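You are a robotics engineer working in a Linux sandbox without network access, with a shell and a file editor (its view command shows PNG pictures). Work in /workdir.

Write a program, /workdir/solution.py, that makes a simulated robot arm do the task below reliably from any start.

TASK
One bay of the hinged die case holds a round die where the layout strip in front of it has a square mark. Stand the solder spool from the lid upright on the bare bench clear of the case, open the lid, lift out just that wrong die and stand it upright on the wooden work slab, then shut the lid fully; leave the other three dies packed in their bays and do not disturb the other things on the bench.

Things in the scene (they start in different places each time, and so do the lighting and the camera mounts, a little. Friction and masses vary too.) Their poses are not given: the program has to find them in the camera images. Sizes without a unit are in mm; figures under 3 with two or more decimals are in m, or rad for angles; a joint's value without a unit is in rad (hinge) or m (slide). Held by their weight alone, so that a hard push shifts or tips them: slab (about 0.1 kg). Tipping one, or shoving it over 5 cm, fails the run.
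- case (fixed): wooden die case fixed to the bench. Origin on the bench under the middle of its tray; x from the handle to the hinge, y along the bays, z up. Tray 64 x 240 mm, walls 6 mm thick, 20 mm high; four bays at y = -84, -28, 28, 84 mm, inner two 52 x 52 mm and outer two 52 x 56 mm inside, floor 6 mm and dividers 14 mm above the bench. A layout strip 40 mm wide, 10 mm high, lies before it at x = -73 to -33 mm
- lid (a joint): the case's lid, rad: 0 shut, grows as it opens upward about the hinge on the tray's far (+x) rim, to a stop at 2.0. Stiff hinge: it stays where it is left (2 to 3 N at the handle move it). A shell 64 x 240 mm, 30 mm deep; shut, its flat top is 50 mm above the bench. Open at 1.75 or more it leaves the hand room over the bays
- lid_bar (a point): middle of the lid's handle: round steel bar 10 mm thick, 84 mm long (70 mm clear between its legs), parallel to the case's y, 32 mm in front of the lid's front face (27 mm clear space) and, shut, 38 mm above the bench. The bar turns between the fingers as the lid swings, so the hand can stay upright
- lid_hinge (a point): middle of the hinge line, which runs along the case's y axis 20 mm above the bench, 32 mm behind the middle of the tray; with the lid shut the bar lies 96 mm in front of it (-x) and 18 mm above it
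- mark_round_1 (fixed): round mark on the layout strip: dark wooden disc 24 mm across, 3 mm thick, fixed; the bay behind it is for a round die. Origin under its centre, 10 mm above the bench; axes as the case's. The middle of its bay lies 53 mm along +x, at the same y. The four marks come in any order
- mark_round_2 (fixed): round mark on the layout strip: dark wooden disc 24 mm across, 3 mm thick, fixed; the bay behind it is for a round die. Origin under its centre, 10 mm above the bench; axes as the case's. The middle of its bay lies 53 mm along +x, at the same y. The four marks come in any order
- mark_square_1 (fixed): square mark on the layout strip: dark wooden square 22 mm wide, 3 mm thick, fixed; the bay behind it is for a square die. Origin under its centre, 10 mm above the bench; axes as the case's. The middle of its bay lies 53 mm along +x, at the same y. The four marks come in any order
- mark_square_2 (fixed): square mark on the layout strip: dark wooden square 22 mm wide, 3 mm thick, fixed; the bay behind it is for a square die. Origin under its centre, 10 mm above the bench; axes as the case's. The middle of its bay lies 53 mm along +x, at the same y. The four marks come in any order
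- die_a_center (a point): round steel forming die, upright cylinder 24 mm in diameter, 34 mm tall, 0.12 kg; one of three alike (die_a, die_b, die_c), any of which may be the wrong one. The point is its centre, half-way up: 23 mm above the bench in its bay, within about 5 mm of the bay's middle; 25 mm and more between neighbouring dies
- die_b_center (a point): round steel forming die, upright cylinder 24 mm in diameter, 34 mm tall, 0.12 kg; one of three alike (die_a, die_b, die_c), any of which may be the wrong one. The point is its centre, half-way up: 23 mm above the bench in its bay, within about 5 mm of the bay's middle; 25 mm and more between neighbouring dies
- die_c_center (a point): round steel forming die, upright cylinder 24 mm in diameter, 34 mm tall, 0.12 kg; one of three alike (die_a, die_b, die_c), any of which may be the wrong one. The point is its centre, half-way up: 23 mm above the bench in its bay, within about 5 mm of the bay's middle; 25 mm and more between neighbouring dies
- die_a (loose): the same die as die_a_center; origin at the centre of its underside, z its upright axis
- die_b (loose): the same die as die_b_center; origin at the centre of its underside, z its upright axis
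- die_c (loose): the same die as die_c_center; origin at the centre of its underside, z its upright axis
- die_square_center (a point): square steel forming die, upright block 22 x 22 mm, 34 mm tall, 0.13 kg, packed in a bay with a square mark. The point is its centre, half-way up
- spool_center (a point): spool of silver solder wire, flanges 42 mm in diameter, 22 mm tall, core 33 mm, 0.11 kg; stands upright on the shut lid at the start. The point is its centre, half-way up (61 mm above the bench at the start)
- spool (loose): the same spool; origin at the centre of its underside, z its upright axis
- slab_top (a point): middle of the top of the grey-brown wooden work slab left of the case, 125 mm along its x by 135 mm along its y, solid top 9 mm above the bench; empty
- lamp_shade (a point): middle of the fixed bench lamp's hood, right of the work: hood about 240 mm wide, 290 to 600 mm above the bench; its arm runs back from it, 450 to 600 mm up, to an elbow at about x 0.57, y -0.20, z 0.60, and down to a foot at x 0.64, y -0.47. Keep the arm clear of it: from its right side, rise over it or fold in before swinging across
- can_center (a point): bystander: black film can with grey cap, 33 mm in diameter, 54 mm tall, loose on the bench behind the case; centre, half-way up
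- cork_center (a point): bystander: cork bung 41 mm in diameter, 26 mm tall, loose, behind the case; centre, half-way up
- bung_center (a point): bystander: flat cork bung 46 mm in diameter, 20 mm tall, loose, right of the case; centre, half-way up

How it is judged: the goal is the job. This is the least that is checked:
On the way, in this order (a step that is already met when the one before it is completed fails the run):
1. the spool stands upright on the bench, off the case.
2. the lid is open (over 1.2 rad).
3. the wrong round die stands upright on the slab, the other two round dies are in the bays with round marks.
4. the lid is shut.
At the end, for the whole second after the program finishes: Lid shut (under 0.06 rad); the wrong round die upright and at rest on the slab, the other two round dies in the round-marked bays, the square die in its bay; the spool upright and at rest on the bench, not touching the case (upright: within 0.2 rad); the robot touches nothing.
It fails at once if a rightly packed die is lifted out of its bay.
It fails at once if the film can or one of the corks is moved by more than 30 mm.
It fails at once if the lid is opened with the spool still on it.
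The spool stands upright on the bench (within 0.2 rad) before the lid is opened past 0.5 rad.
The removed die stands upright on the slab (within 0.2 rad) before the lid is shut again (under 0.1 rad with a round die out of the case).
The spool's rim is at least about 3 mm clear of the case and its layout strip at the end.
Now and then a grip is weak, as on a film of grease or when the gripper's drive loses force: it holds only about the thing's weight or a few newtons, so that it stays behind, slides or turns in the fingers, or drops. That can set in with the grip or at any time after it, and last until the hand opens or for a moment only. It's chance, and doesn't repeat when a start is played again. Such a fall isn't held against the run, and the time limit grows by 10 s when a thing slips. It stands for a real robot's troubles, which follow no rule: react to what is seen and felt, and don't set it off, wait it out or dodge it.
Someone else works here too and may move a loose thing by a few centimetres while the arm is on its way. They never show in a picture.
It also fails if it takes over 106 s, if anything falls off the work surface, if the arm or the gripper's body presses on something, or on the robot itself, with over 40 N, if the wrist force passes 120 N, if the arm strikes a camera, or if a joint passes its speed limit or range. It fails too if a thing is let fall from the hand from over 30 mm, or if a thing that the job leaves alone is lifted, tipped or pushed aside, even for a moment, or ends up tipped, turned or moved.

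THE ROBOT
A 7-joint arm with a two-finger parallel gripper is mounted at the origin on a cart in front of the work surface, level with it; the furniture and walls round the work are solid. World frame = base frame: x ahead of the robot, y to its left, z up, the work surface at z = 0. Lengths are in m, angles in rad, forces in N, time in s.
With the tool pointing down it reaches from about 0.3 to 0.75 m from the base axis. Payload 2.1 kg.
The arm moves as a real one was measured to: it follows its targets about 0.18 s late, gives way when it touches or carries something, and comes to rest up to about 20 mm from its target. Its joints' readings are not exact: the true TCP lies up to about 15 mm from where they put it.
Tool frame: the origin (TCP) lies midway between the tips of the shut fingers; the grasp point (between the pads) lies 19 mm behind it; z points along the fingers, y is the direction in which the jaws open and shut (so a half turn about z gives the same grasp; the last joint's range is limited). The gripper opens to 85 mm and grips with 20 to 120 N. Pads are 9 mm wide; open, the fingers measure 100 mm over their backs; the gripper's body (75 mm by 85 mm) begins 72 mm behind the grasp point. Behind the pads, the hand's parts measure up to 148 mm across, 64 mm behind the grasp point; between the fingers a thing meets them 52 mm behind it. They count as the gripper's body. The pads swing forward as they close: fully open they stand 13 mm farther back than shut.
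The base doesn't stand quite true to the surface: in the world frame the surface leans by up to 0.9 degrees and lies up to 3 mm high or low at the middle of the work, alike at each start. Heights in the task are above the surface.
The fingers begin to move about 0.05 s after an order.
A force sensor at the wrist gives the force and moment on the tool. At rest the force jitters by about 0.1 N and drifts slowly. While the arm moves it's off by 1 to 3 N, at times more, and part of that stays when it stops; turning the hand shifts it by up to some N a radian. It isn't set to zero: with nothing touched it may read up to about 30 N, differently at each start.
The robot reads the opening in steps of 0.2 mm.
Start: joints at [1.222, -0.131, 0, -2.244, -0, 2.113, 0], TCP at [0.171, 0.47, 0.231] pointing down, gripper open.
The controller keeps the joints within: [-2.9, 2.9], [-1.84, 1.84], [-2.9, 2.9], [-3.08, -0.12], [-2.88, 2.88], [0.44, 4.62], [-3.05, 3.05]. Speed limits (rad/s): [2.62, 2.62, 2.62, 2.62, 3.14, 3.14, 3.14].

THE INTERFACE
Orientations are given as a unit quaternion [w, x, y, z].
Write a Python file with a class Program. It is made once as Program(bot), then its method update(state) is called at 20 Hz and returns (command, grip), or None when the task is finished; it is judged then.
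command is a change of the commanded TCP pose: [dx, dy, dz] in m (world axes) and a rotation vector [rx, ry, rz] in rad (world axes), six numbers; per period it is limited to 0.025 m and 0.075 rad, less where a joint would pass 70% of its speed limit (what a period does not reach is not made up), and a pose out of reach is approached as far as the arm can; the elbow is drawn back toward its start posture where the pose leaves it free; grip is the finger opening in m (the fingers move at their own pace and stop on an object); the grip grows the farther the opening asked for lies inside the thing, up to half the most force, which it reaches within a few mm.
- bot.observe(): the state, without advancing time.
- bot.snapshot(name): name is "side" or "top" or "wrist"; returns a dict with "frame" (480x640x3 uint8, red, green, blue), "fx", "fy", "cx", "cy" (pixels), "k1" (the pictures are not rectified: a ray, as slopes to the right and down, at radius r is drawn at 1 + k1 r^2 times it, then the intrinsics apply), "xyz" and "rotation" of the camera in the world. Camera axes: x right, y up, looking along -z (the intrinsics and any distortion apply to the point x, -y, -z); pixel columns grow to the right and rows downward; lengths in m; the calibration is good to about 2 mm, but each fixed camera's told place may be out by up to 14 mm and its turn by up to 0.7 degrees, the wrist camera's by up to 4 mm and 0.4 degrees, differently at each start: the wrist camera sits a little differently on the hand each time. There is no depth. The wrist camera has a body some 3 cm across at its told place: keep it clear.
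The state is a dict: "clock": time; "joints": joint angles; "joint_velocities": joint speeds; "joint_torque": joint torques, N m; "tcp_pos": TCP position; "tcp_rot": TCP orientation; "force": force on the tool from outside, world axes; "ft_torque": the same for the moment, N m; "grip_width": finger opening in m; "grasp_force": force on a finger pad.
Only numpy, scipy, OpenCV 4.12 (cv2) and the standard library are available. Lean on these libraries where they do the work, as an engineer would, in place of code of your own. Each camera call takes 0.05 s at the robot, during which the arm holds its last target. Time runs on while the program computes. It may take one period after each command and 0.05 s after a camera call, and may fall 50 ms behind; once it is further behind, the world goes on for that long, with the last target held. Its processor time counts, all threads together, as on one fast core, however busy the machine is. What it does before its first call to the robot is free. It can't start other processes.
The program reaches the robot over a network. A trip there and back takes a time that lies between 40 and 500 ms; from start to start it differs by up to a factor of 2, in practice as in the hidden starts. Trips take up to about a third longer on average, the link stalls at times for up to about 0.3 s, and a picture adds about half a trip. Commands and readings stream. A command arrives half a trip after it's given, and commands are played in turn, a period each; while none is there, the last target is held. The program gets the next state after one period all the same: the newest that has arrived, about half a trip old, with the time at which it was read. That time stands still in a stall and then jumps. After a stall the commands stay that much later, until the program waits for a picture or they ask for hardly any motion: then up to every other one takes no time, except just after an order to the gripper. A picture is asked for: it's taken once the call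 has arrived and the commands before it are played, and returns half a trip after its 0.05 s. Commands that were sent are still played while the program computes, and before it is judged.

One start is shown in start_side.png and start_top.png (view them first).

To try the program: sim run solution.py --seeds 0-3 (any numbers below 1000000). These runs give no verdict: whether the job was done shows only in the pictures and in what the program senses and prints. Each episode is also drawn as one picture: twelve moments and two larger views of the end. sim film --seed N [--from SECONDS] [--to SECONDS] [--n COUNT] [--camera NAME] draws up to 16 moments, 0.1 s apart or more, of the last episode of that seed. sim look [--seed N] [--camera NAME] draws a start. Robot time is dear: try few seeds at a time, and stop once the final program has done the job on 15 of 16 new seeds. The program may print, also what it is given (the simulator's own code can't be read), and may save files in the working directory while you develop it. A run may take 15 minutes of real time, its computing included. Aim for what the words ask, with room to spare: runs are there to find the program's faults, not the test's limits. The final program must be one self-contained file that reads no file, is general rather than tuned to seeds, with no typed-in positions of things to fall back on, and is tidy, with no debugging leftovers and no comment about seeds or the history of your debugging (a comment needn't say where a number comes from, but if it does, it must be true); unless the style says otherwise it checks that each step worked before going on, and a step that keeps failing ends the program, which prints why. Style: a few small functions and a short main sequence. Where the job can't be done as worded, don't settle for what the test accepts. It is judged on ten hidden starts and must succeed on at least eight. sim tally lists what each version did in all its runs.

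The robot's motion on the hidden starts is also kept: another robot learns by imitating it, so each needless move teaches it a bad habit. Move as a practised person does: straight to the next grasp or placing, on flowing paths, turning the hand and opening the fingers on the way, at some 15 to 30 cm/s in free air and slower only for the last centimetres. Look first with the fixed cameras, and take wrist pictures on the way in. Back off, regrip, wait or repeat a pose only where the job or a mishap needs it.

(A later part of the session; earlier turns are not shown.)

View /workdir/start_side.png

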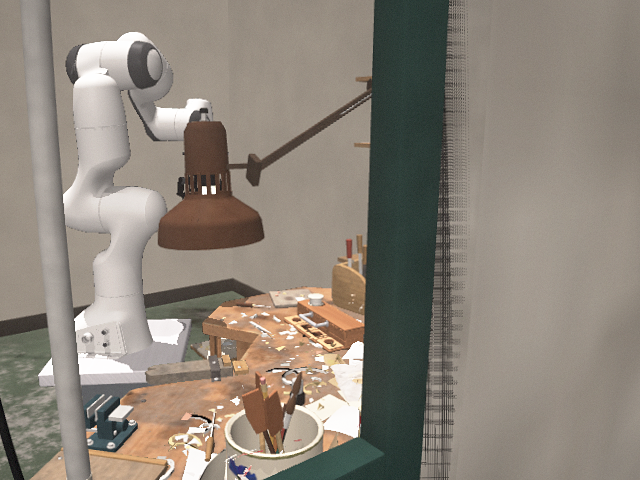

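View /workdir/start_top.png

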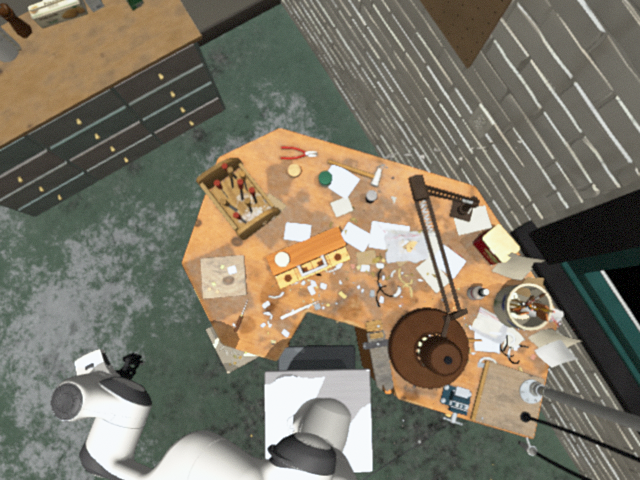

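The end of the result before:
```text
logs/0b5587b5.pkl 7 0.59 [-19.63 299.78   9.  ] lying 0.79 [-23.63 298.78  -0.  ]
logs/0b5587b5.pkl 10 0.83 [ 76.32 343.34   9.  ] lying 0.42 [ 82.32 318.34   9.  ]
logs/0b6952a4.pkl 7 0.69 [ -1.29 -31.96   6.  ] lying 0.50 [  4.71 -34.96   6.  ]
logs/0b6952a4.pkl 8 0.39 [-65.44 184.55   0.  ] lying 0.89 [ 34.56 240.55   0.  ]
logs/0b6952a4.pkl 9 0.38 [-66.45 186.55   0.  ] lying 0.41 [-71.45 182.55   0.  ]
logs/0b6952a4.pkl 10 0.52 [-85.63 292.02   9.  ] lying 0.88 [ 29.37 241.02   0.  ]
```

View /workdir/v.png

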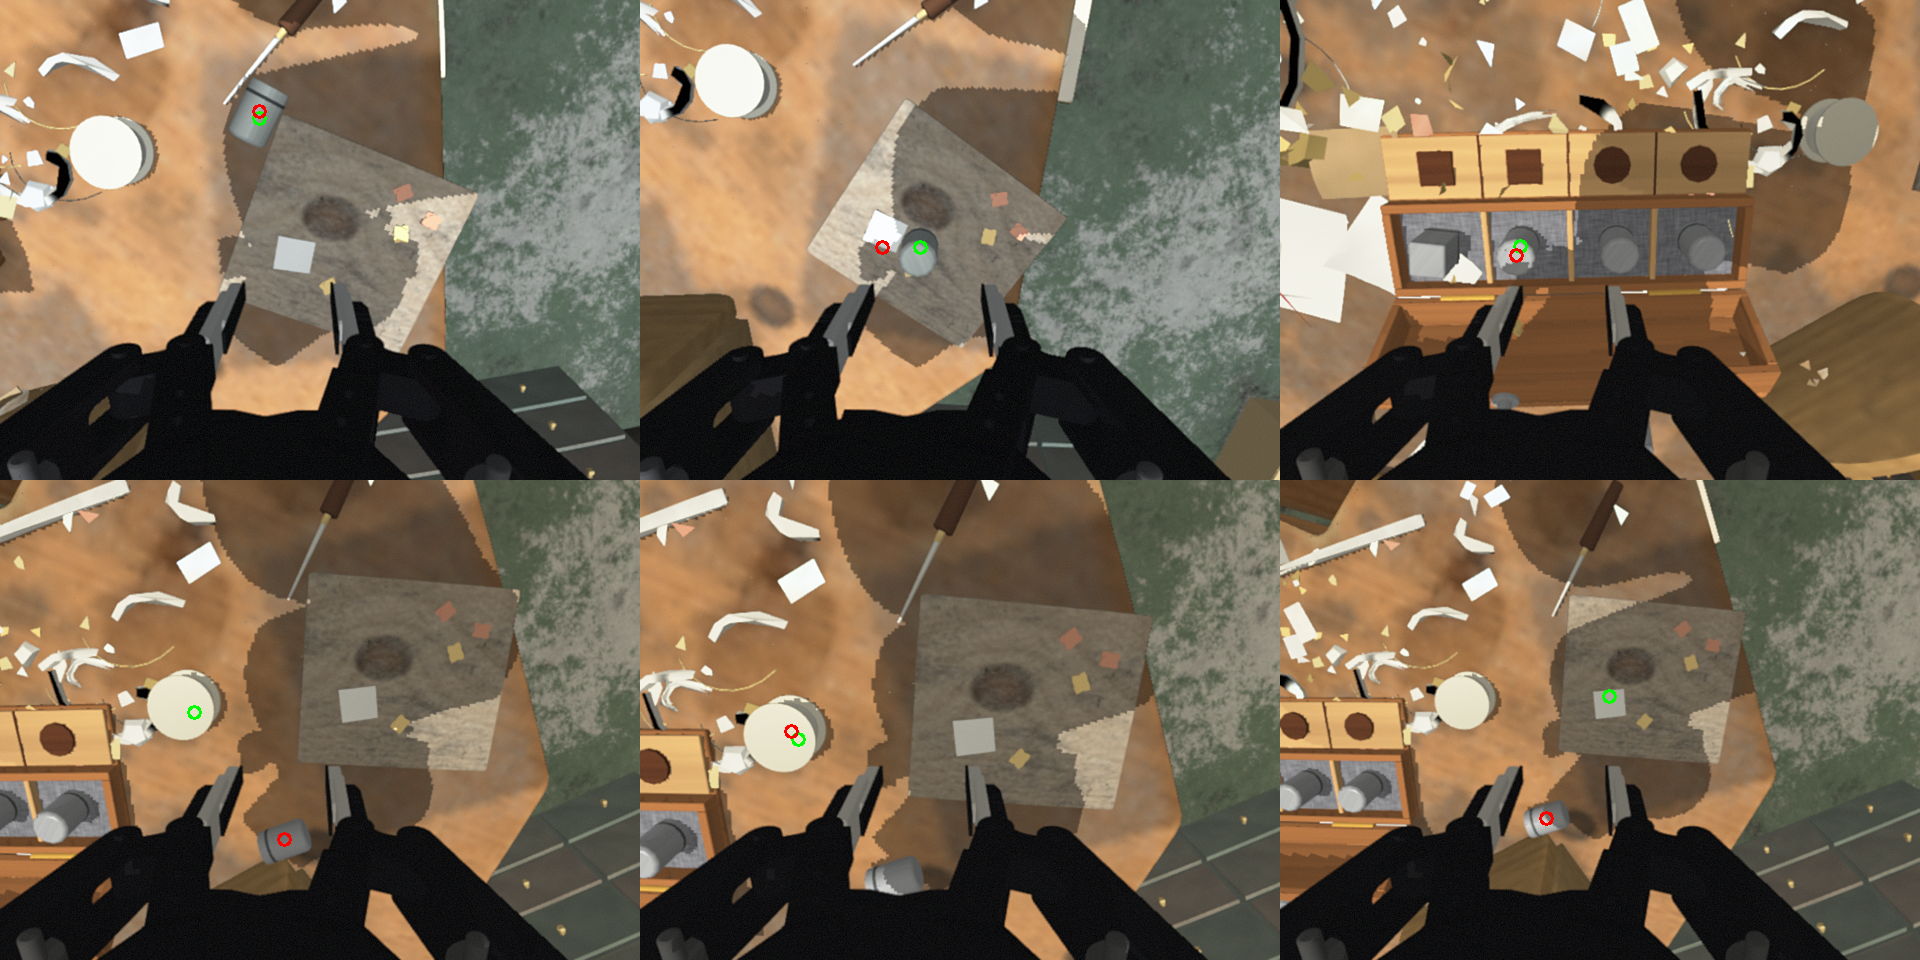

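```bash
cd /workdir && awk 'length>120' solution.py; sim run solution.py --seeds 400-403 2>&1 | tail -40
```

```text
seed 400: ran (26.55 s, 0.24 s of it while the program computed)
  peaks (forces smoothed over 0.04 s; joint_speed as a share of its limit): {'wrist_N': 16.76, 'joint_speed': 0.59}
  printed:
    Done: spool on the bench, wrong die on the slab, lid at 0.002 rad.
seed 401: ran (25.76 s, 0.24 s of it while the program computed)
  peaks (forces smoothed over 0.04 s; joint_speed as a share of its limit): {'wrist_N': 14.99, 'joint_speed': 0.59}; upsets: ['slab was moved 19 mm at 2.2 s']
  printed:
    Done: spool on the bench, wrong die on the slab, lid at 0.004 rad.
seed 402: ran (26.07 s, 0.25 s of it while the program computed)
  peaks (forces smoothed over 0.04 s; joint_speed as a share of its limit): {'wrist_N': 16.24, 'joint_speed': 0.57}; upsets: ['slab was moved 20 mm at 1.5 s']
  printed:
    Done: spool on the bench, wrong die on the slab, lid at 0.014 rad.
seed 403: ran (25.77 s, 0.24 s of it while the program computed)
  peaks (forces smoothed over 0.04 s; joint_speed as a share of its limit): {'wrist_N': 14.65, 'joint_speed': 0.58}; upsets: ['slab was moved 28 mm at 1.7 s']
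  printed:
    Done: spool on the bench, wrong die on the slab, lid at 0.024 rad.
seed 400 drawn, picture: /workdir/pics/film_38_400.png
seed 401 drawn, picture: /workdir/pics/film_38_401.png
seed 402 drawn, picture: /workdir/pics/film_38_402.png
seed 403 drawn, picture: /workdir/pics/film_38_403.png
4 run
```

```bash
cd /workdir && sim run solution.py --seeds 404-407 2>&1 | tail -40
cat > ends.py <<'E'
import cv2,numpy as np,glob,sys
out=[]
for s in sys.argv[1:]:
    f=max(glob.glob(f'pics/film_*_{s}.png'),key=lambda n:int(n.split('_')[1]));im=cv2.imread(f)
    a=cv2.resize(im[700:1080,80:420],(360,400));b=cv2.resize(im[860:1000,765:935],(486,400),interpolation=cv2.INTER_CUBIC)
    t=np.hstack([a,b]);cv2.putText(t,s,(5,25),0,.9,(0,255,255),2);out.append(t)
cv2.imwrite('v.png',np.vstack([np.hstack(out[i:i+2]) for i in range(0,len(out),2)]))
E
python3 ends.py 400 401 402 403 404 405 406 407
```

View /workdir/v.png

```text
seed 404: ran (26.97 s, 0.23 s of it while the program computed)
  peaks (forces smoothed over 0.04 s; joint_speed as a share of its limit): {'wrist_N': 15.99, 'joint_speed': 0.61}; upsets: ['slab was moved 27 mm at 2.0 s']
  printed:
    Done: spool on the bench, wrong die on the slab, lid at 0.010 rad.
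seed 405: ran (28.05 s, 0.25 s of it while the program computed)
  peaks (forces smoothed over 0.04 s; joint_speed as a share of its limit): {'wrist_N': 14.65, 'joint_speed': 0.58}
  printed:
    Done: spool on the bench, wrong die on the slab, lid at 0.023 rad.
seed 406: ran (27.18 s, 0.24 s of it while the program computed)
  peaks (forces smoothed over 0.04 s; joint_speed as a share of its limit): {'wrist_N': 14.77, 'joint_speed': 0.58}
  printed:
    Done: spool on the bench, wrong die on the slab, lid at 0.016 rad.
seed 407: ran (27.02 s, 0.23 s of it while the program computed)
  peaks (forces smoothed over 0.04 s; joint_speed as a share of its limit): {'wrist_N': 16.27, 'joint_speed': 0.53}
  printed:
    Done: spool on the bench, wrong die on the slab, lid at 0.014 rad.
seed 404 drawn, picture: /workdir/pics/film_42_404.png
seed 405 drawn, picture: /workdir/pics/film_42_405.png
seed 406 drawn, picture: /workdir/pics/film_42_406.png
seed 407 drawn, picture: /workdir/pics/film_42_407.png
4 run
```

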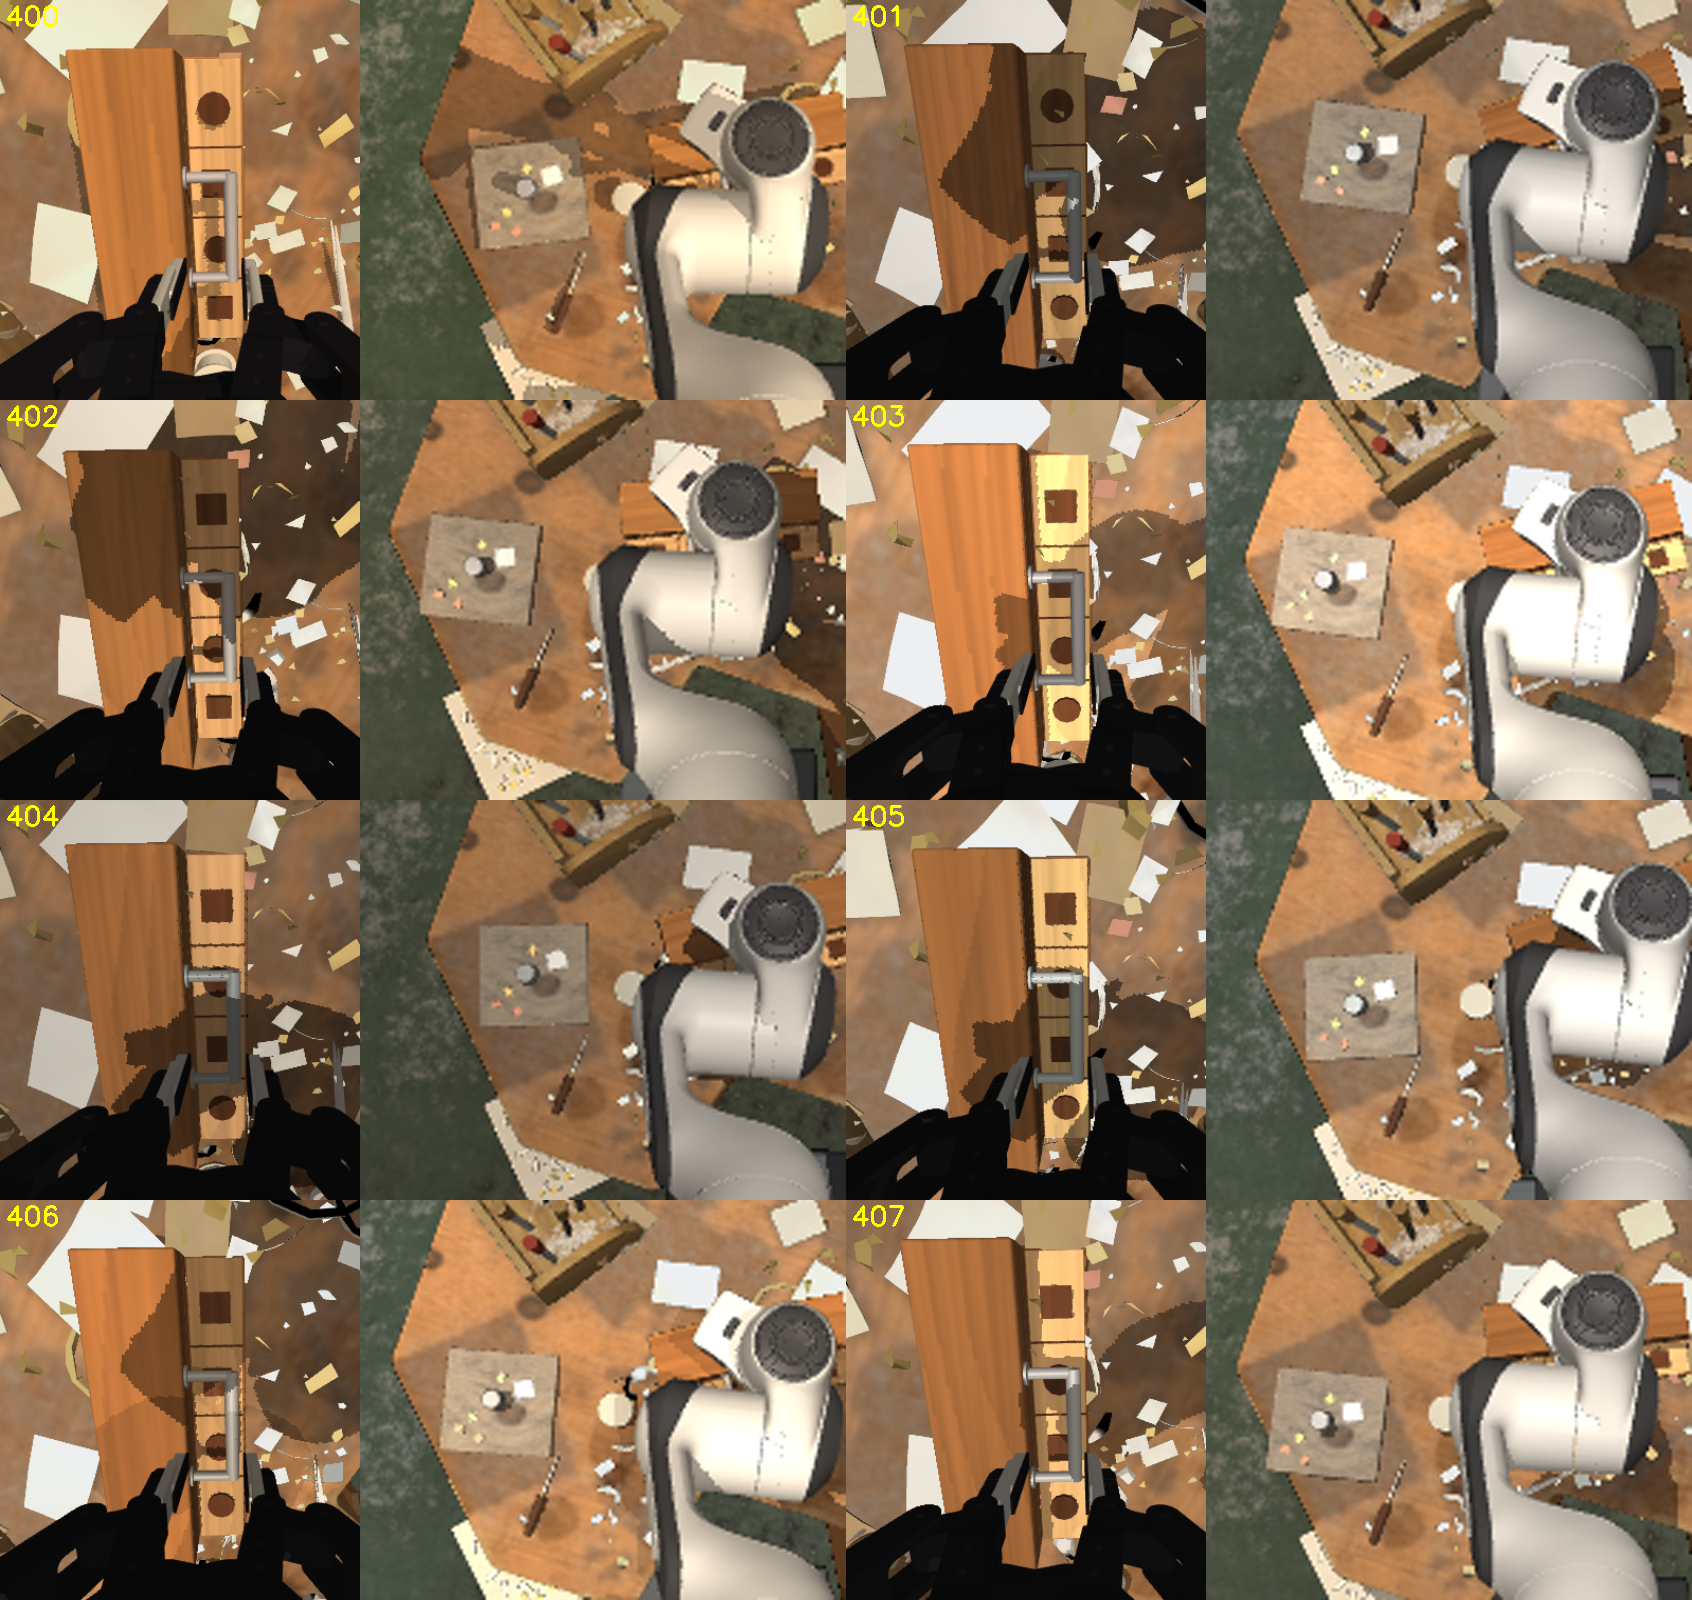

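```bash
cd /workdir && sim run solution.py --seeds 408-411 2>&1 | grep -v drawn
```

```text
seed 408: ran (26.09 s, 0.24 s of it while the program computed)
  peaks (forces smoothed over 0.04 s; joint_speed as a share of its limit): {'wrist_N': 16.99, 'joint_speed': 0.58}; upsets: ['slab was moved 26 mm at 1.6 s']
  printed:
    Done: spool on the bench, wrong die on the slab, lid at 0.008 rad.
seed 409: ran (34.03 s, 1.44 s of it while the program computed)
  peaks (forces smoothed over 0.04 s; joint_speed as a share of its limit): {'wrist_N': 14.77, 'joint_speed': 0.6}
  printed:
    The spool was not held or does not stand right; trying again.
    The die was not held or does not stand right; trying again.
    Done: spool on the bench, wrong die on the slab, lid at 0.016 rad.
seed 410: ran (26.0 s, 0.23 s of it while the program computed)
  peaks (forces smoothed over 0.04 s; joint_speed as a share of its limit): {'wrist_N': 16.05, 'joint_speed': 0.59}
  printed:
    Done: spool on the bench, wrong die on the slab, lid at 0.014 rad.
seed 411: ran (25.35 s, 0.25 s of it while the program computed)
  peaks (forces smoothed over 0.04 s; joint_speed as a share of its limit): {'wrist_N': 16.36, 'joint_speed': 0.61}; upsets: ['slab was moved 29 mm at 2.0 s']
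  printed:
    Done: spool on the bench, wrong die on the slab, lid at 0.016 rad.
4 run
```

```bash
cd /workdir && sim film --seed 409 --from 4.2 --to 7.2 --n 16 --camera wrist; sim film --seed 409 --from 17.5 --to 27.5 --n 16 --camera wrist
```

```text
picture: /workdir/pics/part_2_409.png
picture: /workdir/pics/part_3_409.png
```

View /workdir/pics/part_2_409.png

View /workdir/pics/part_3_409.png

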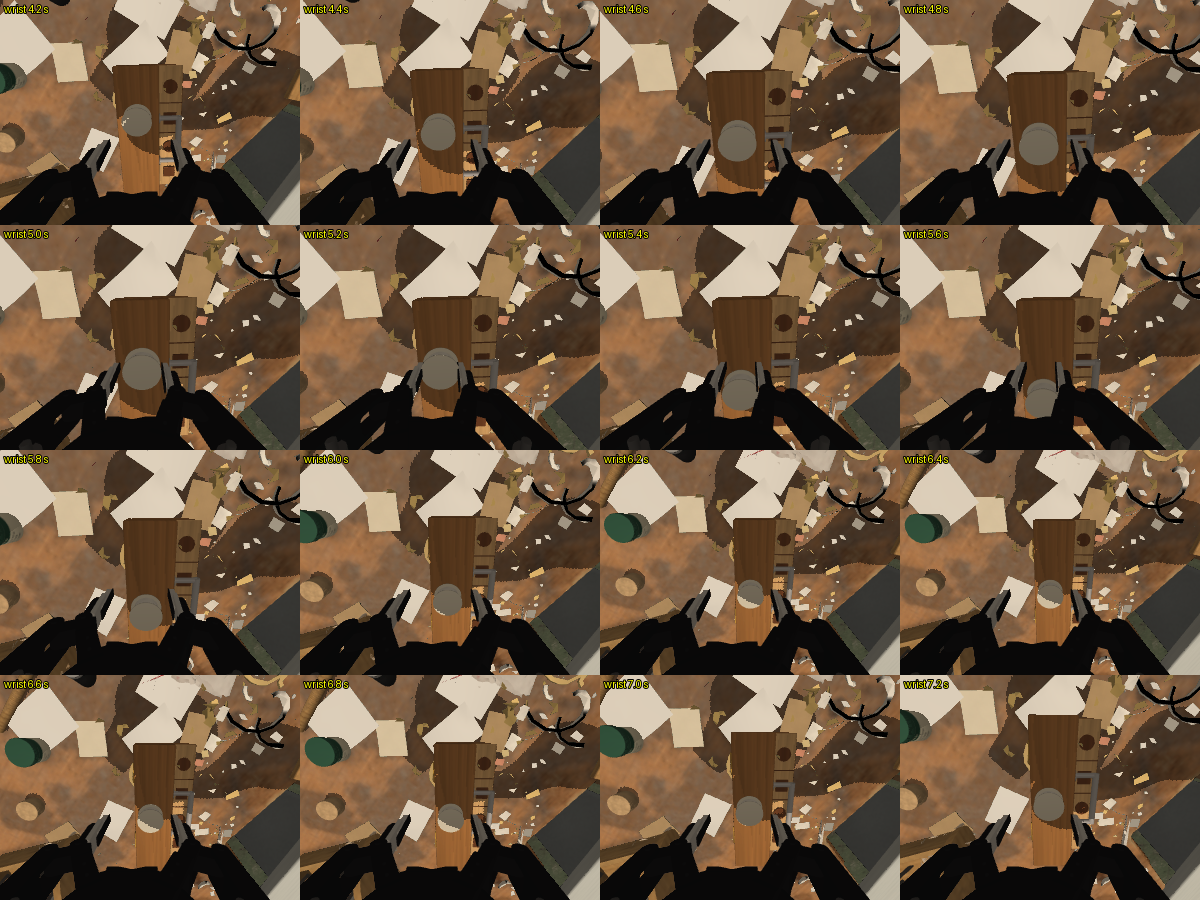

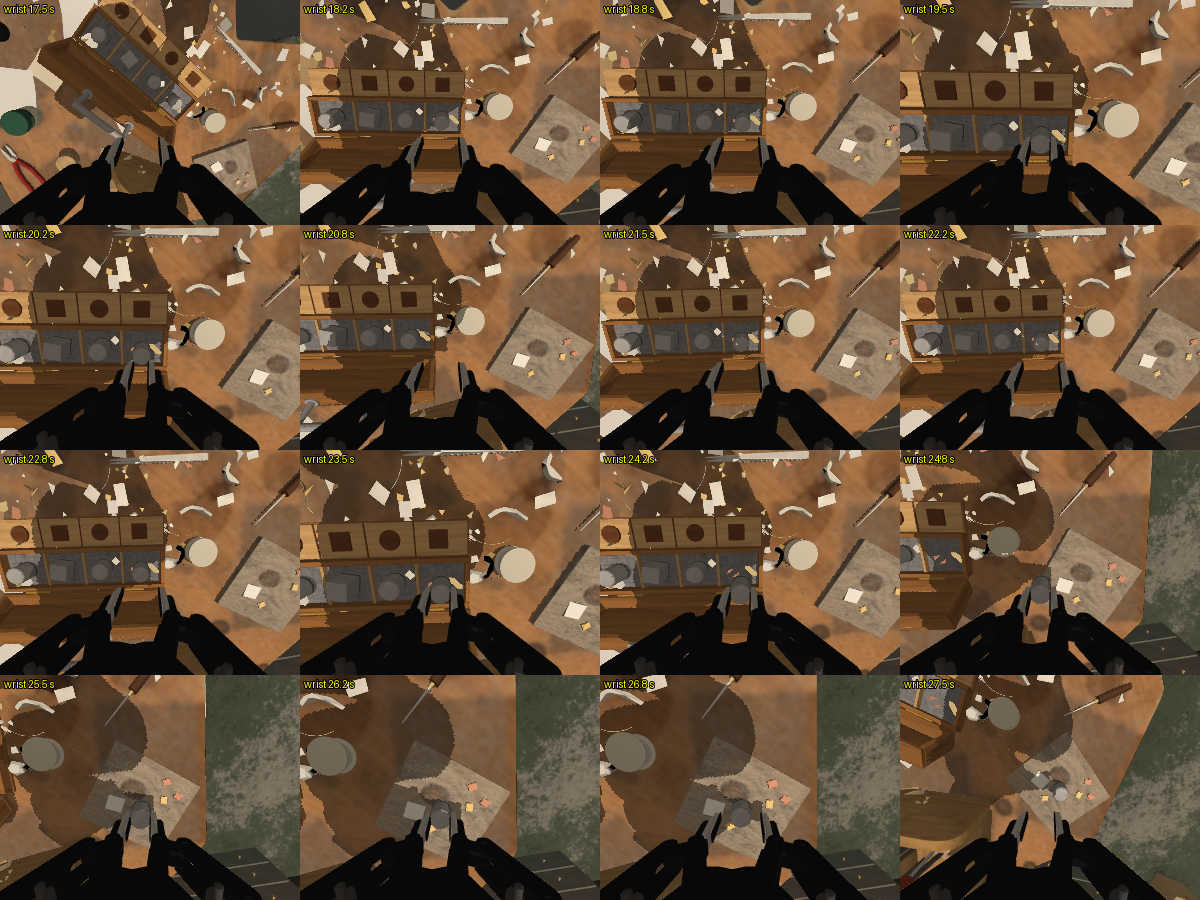

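```bash
cd /workdir && sim run solution.py --seeds 412-415 2>&1 | grep -v drawn; python3 ends.py 408 409 410 411 412 413 414 415; sim tally | tail -4
```

View /workdir/v.png

```text
seed 412: ran (25.86 s, 0.23 s of it while the program computed)
  peaks (forces smoothed over 0.04 s; joint_speed as a share of its limit): {'wrist_N': 17.09, 'joint_speed': 0.59}
  printed:
    Done: spool on the bench, wrong die on the slab, lid at 0.014 rad.
seed 413: ran (28.17 s, 0.24 s of it while the program computed)
  peaks (forces smoothed over 0.04 s; joint_speed as a share of its limit): {'wrist_N': 16.9, 'joint_speed': 0.56}; upsets: ['slab was moved 29 mm at 2.0 s']
  printed:
    Done: spool on the bench, wrong die on the slab, lid at -0.002 rad.
seed 414: ran (26.39 s, 0.23 s of it while the program computed)
  peaks (forces smoothed over 0.04 s; joint_speed as a share of its limit): {'wrist_N': 14.68, 'joint_speed': 0.58}
  printed:
    Done: spool on the bench, wrong die on the slab, lid at 0.016 rad.
seed 415: ran (26.44 s, 0.29 s of it while the program computed)
  peaks (forces smoothed over 0.04 s; joint_speed as a share of its limit): {'wrist_N': 15.25, 'joint_speed': 0.6}
  printed:
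    Done: spool on the bench, wrong die on the slab, lid at 0.017 rad.
4 run
version 13, dev.py: 2 runs, on seeds 100,200; peak wrist force 18 N, highest fall 0 mm, largest shift of a thing to be left alone 0 mm
version 14, solution.py: 4 runs, on seeds 200-203; peak wrist force 18 N, highest fall 0 mm, largest shift of a thing to be left alone 0 mm
version 15, dev.py: 3 runs, on seeds 300-302; peak wrist force 15 N, highest fall 0 mm, largest shift of a thing to be left alone 0 mm
version 16, solution.py as it stands: 16 runs, on seeds 400-415; peak wrist force 17 N, highest fall 0 mm, largest shift of a thing to be left alone 0 mm
```

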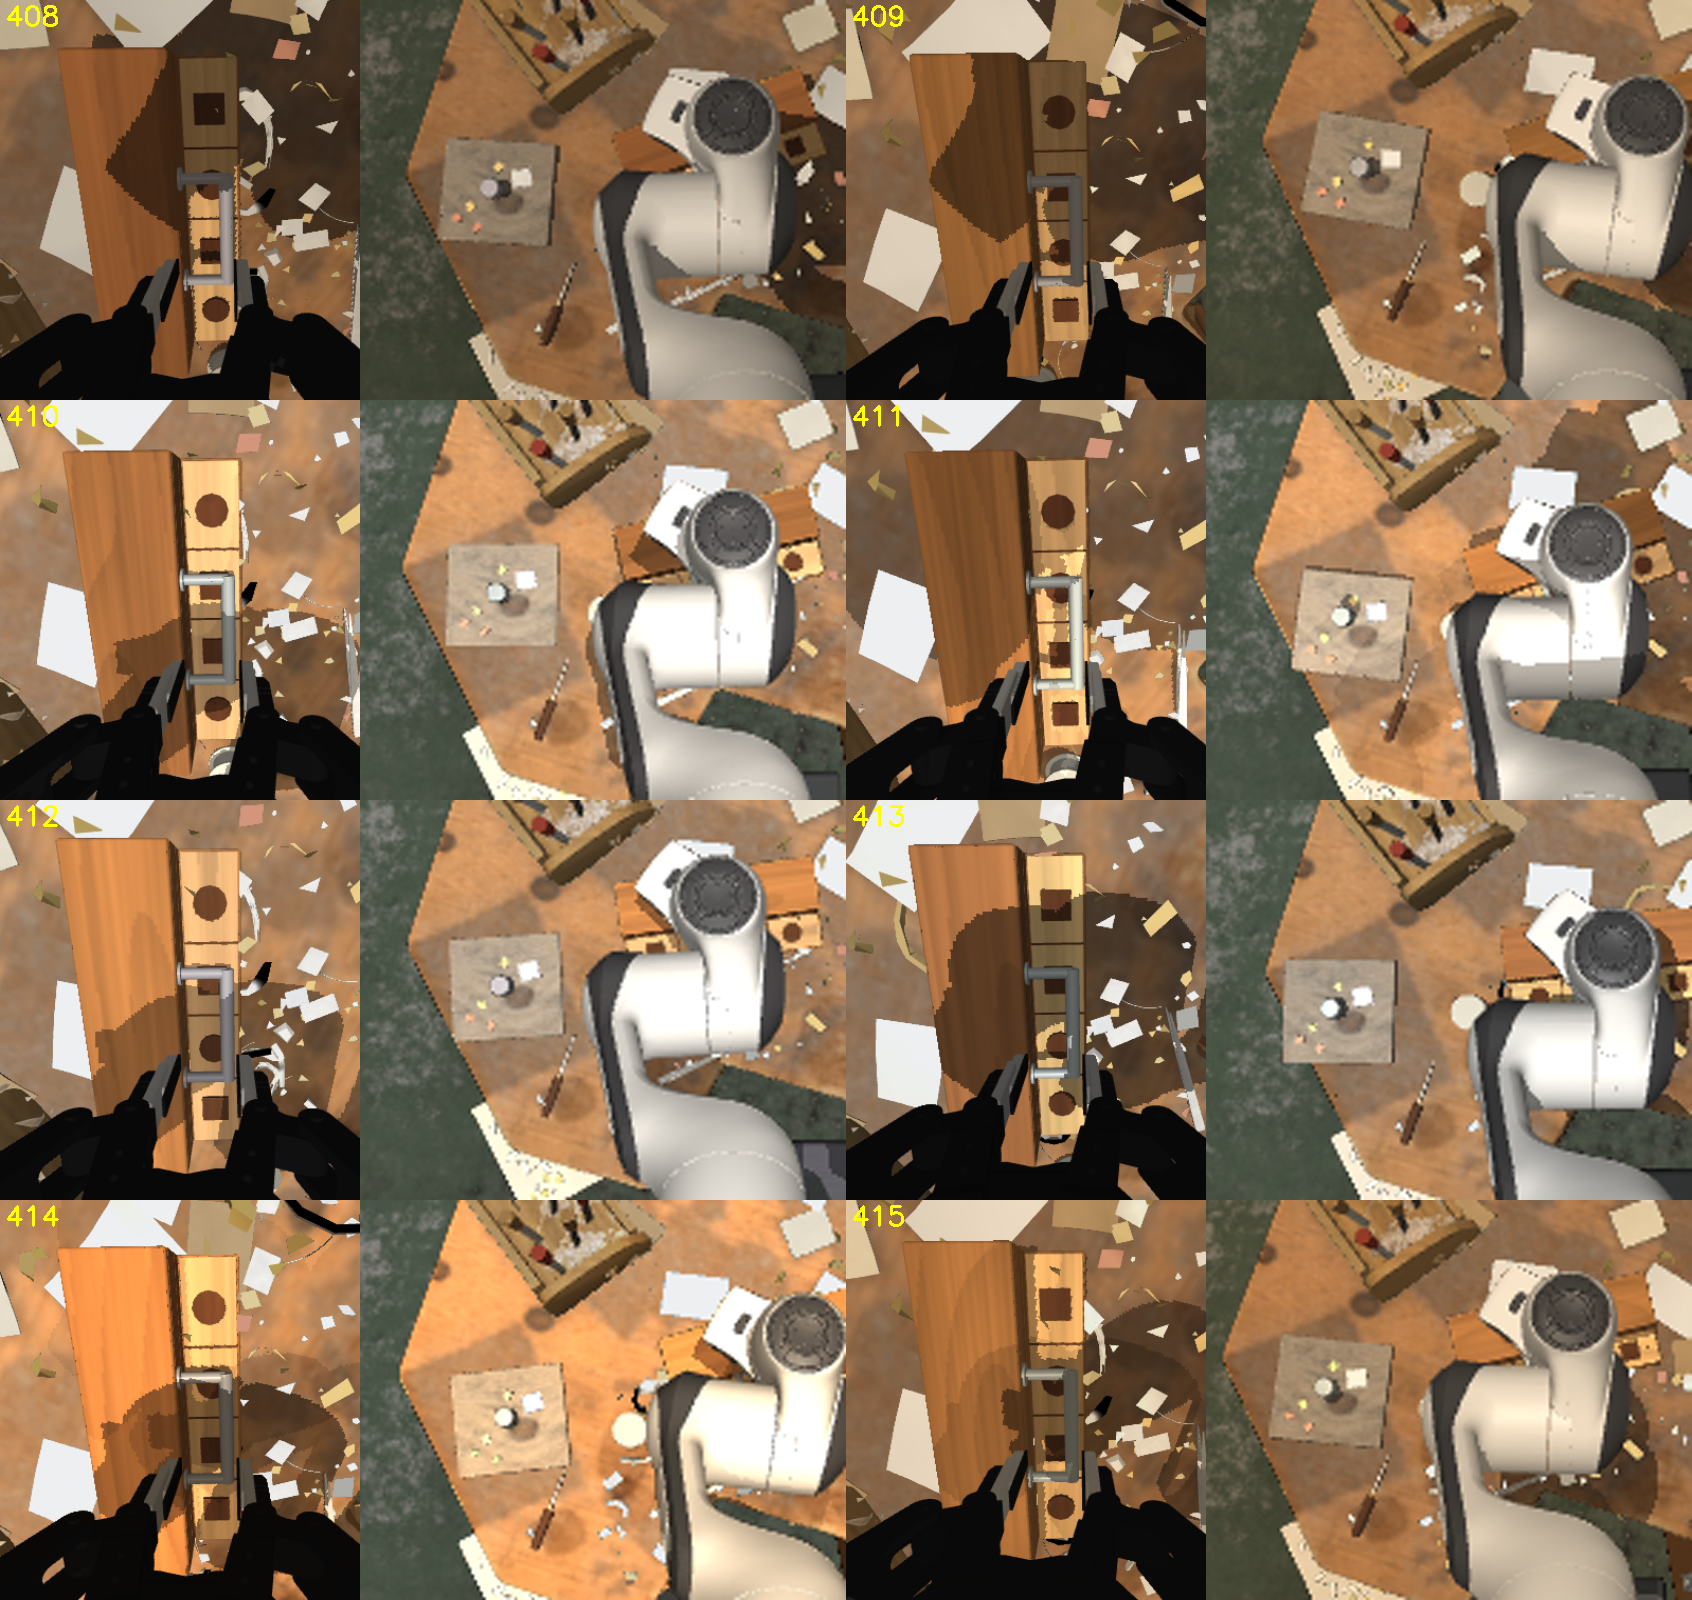

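```bash
cd /workdir && python3 - <<'E'
import subprocess,cv2,numpy as np
T={400:26.55,401:25.76,402:26.07,403:25.77,404:26.97,405:28.05,406:27.18,407:27.02,408:26.09,409:34.03,410:26.0,411:25.35,412:25.86,413:28.17,414:26.39,415:26.44}
out=[]
for s,t in T.items():
    r=subprocess.run(f'sim film --seed {s} --from {t-5.4:.1f} --to {t-5.2:.1f} --n 1 --camera wrist',shell=True,capture_output=True,text=True)
    im=cv2.imread(r.stdout.split()[-1]);h=im.shape[0];w=h*4//3
    im=cv2.resize(im[:,:w],(800,600),interpolation=cv2.INTER_CUBIC)[:480,300:720].copy();cv2.putText(im,str(s),(5,25),0,.9,(0,255,255),2);out.append(im)
print(h);cv2.imwrite('v.png',np.vstack([np.hstack(out[i:i+4]) for i in range(0,16,4)]))
E
python3 -m pyflakes solution.py 2>&1 | head; grep -n -i "seed\|debug\|open(" solution.py; sim tally | tail -1
```

View /workdir/v.png

```text
450
version 16, solution.py as it stands: 16 runs, on seeds 400-415; peak wrist force 17 N, highest fall 0 mm, largest shift of a thing to be left alone 0 mm
```

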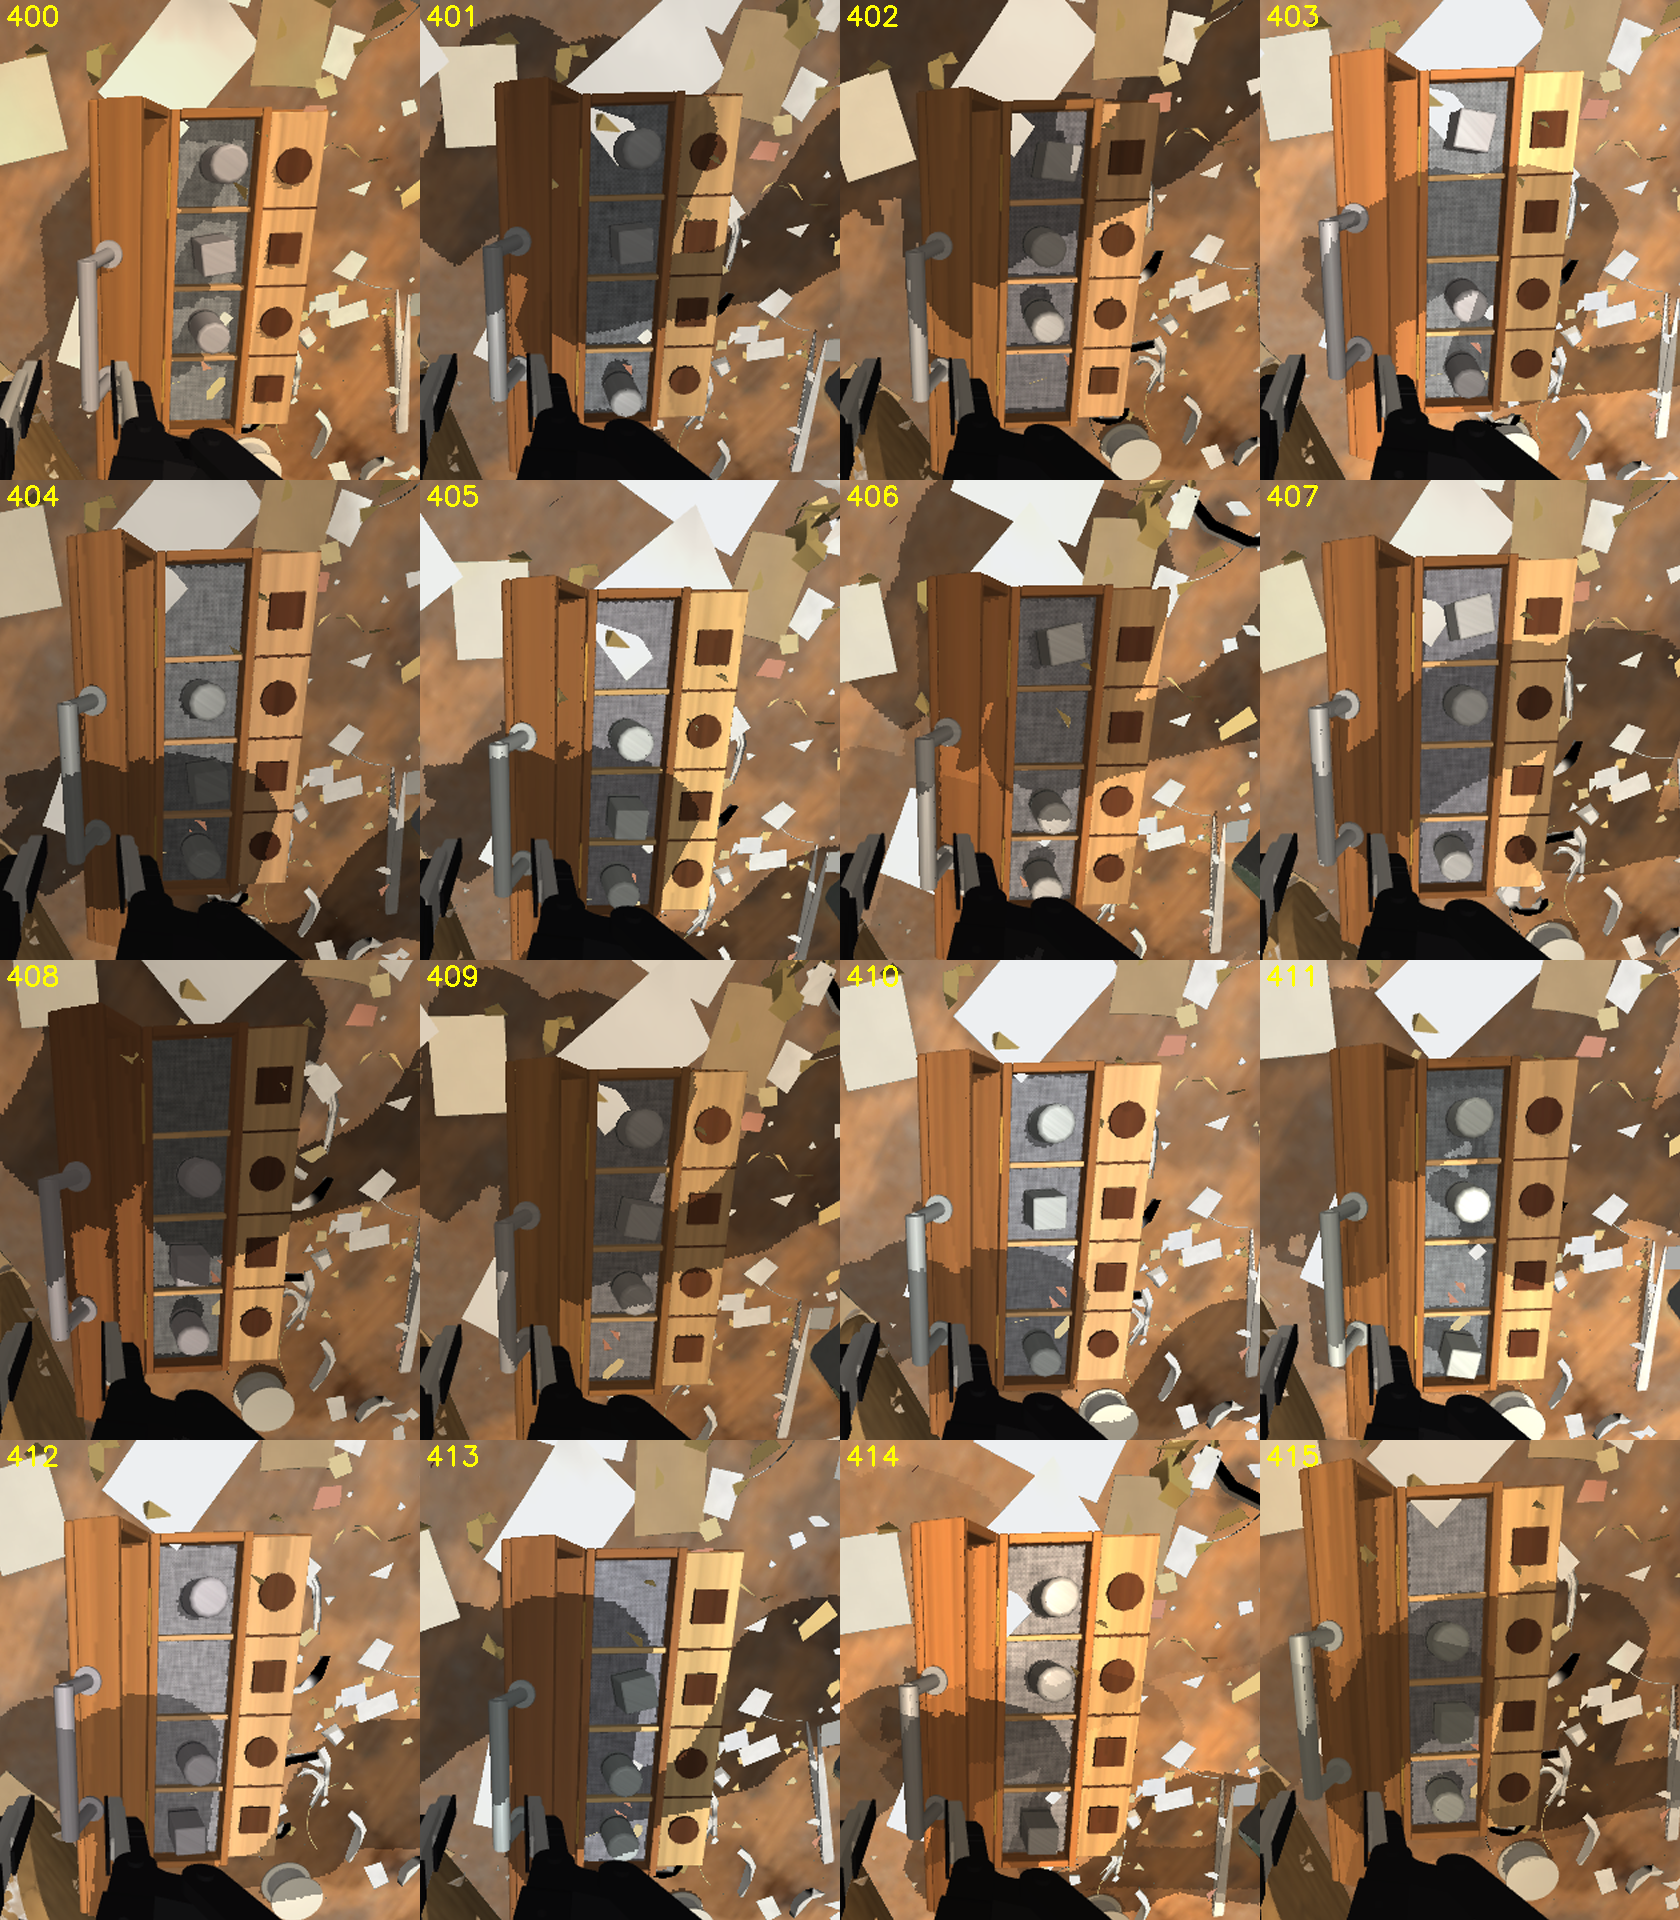

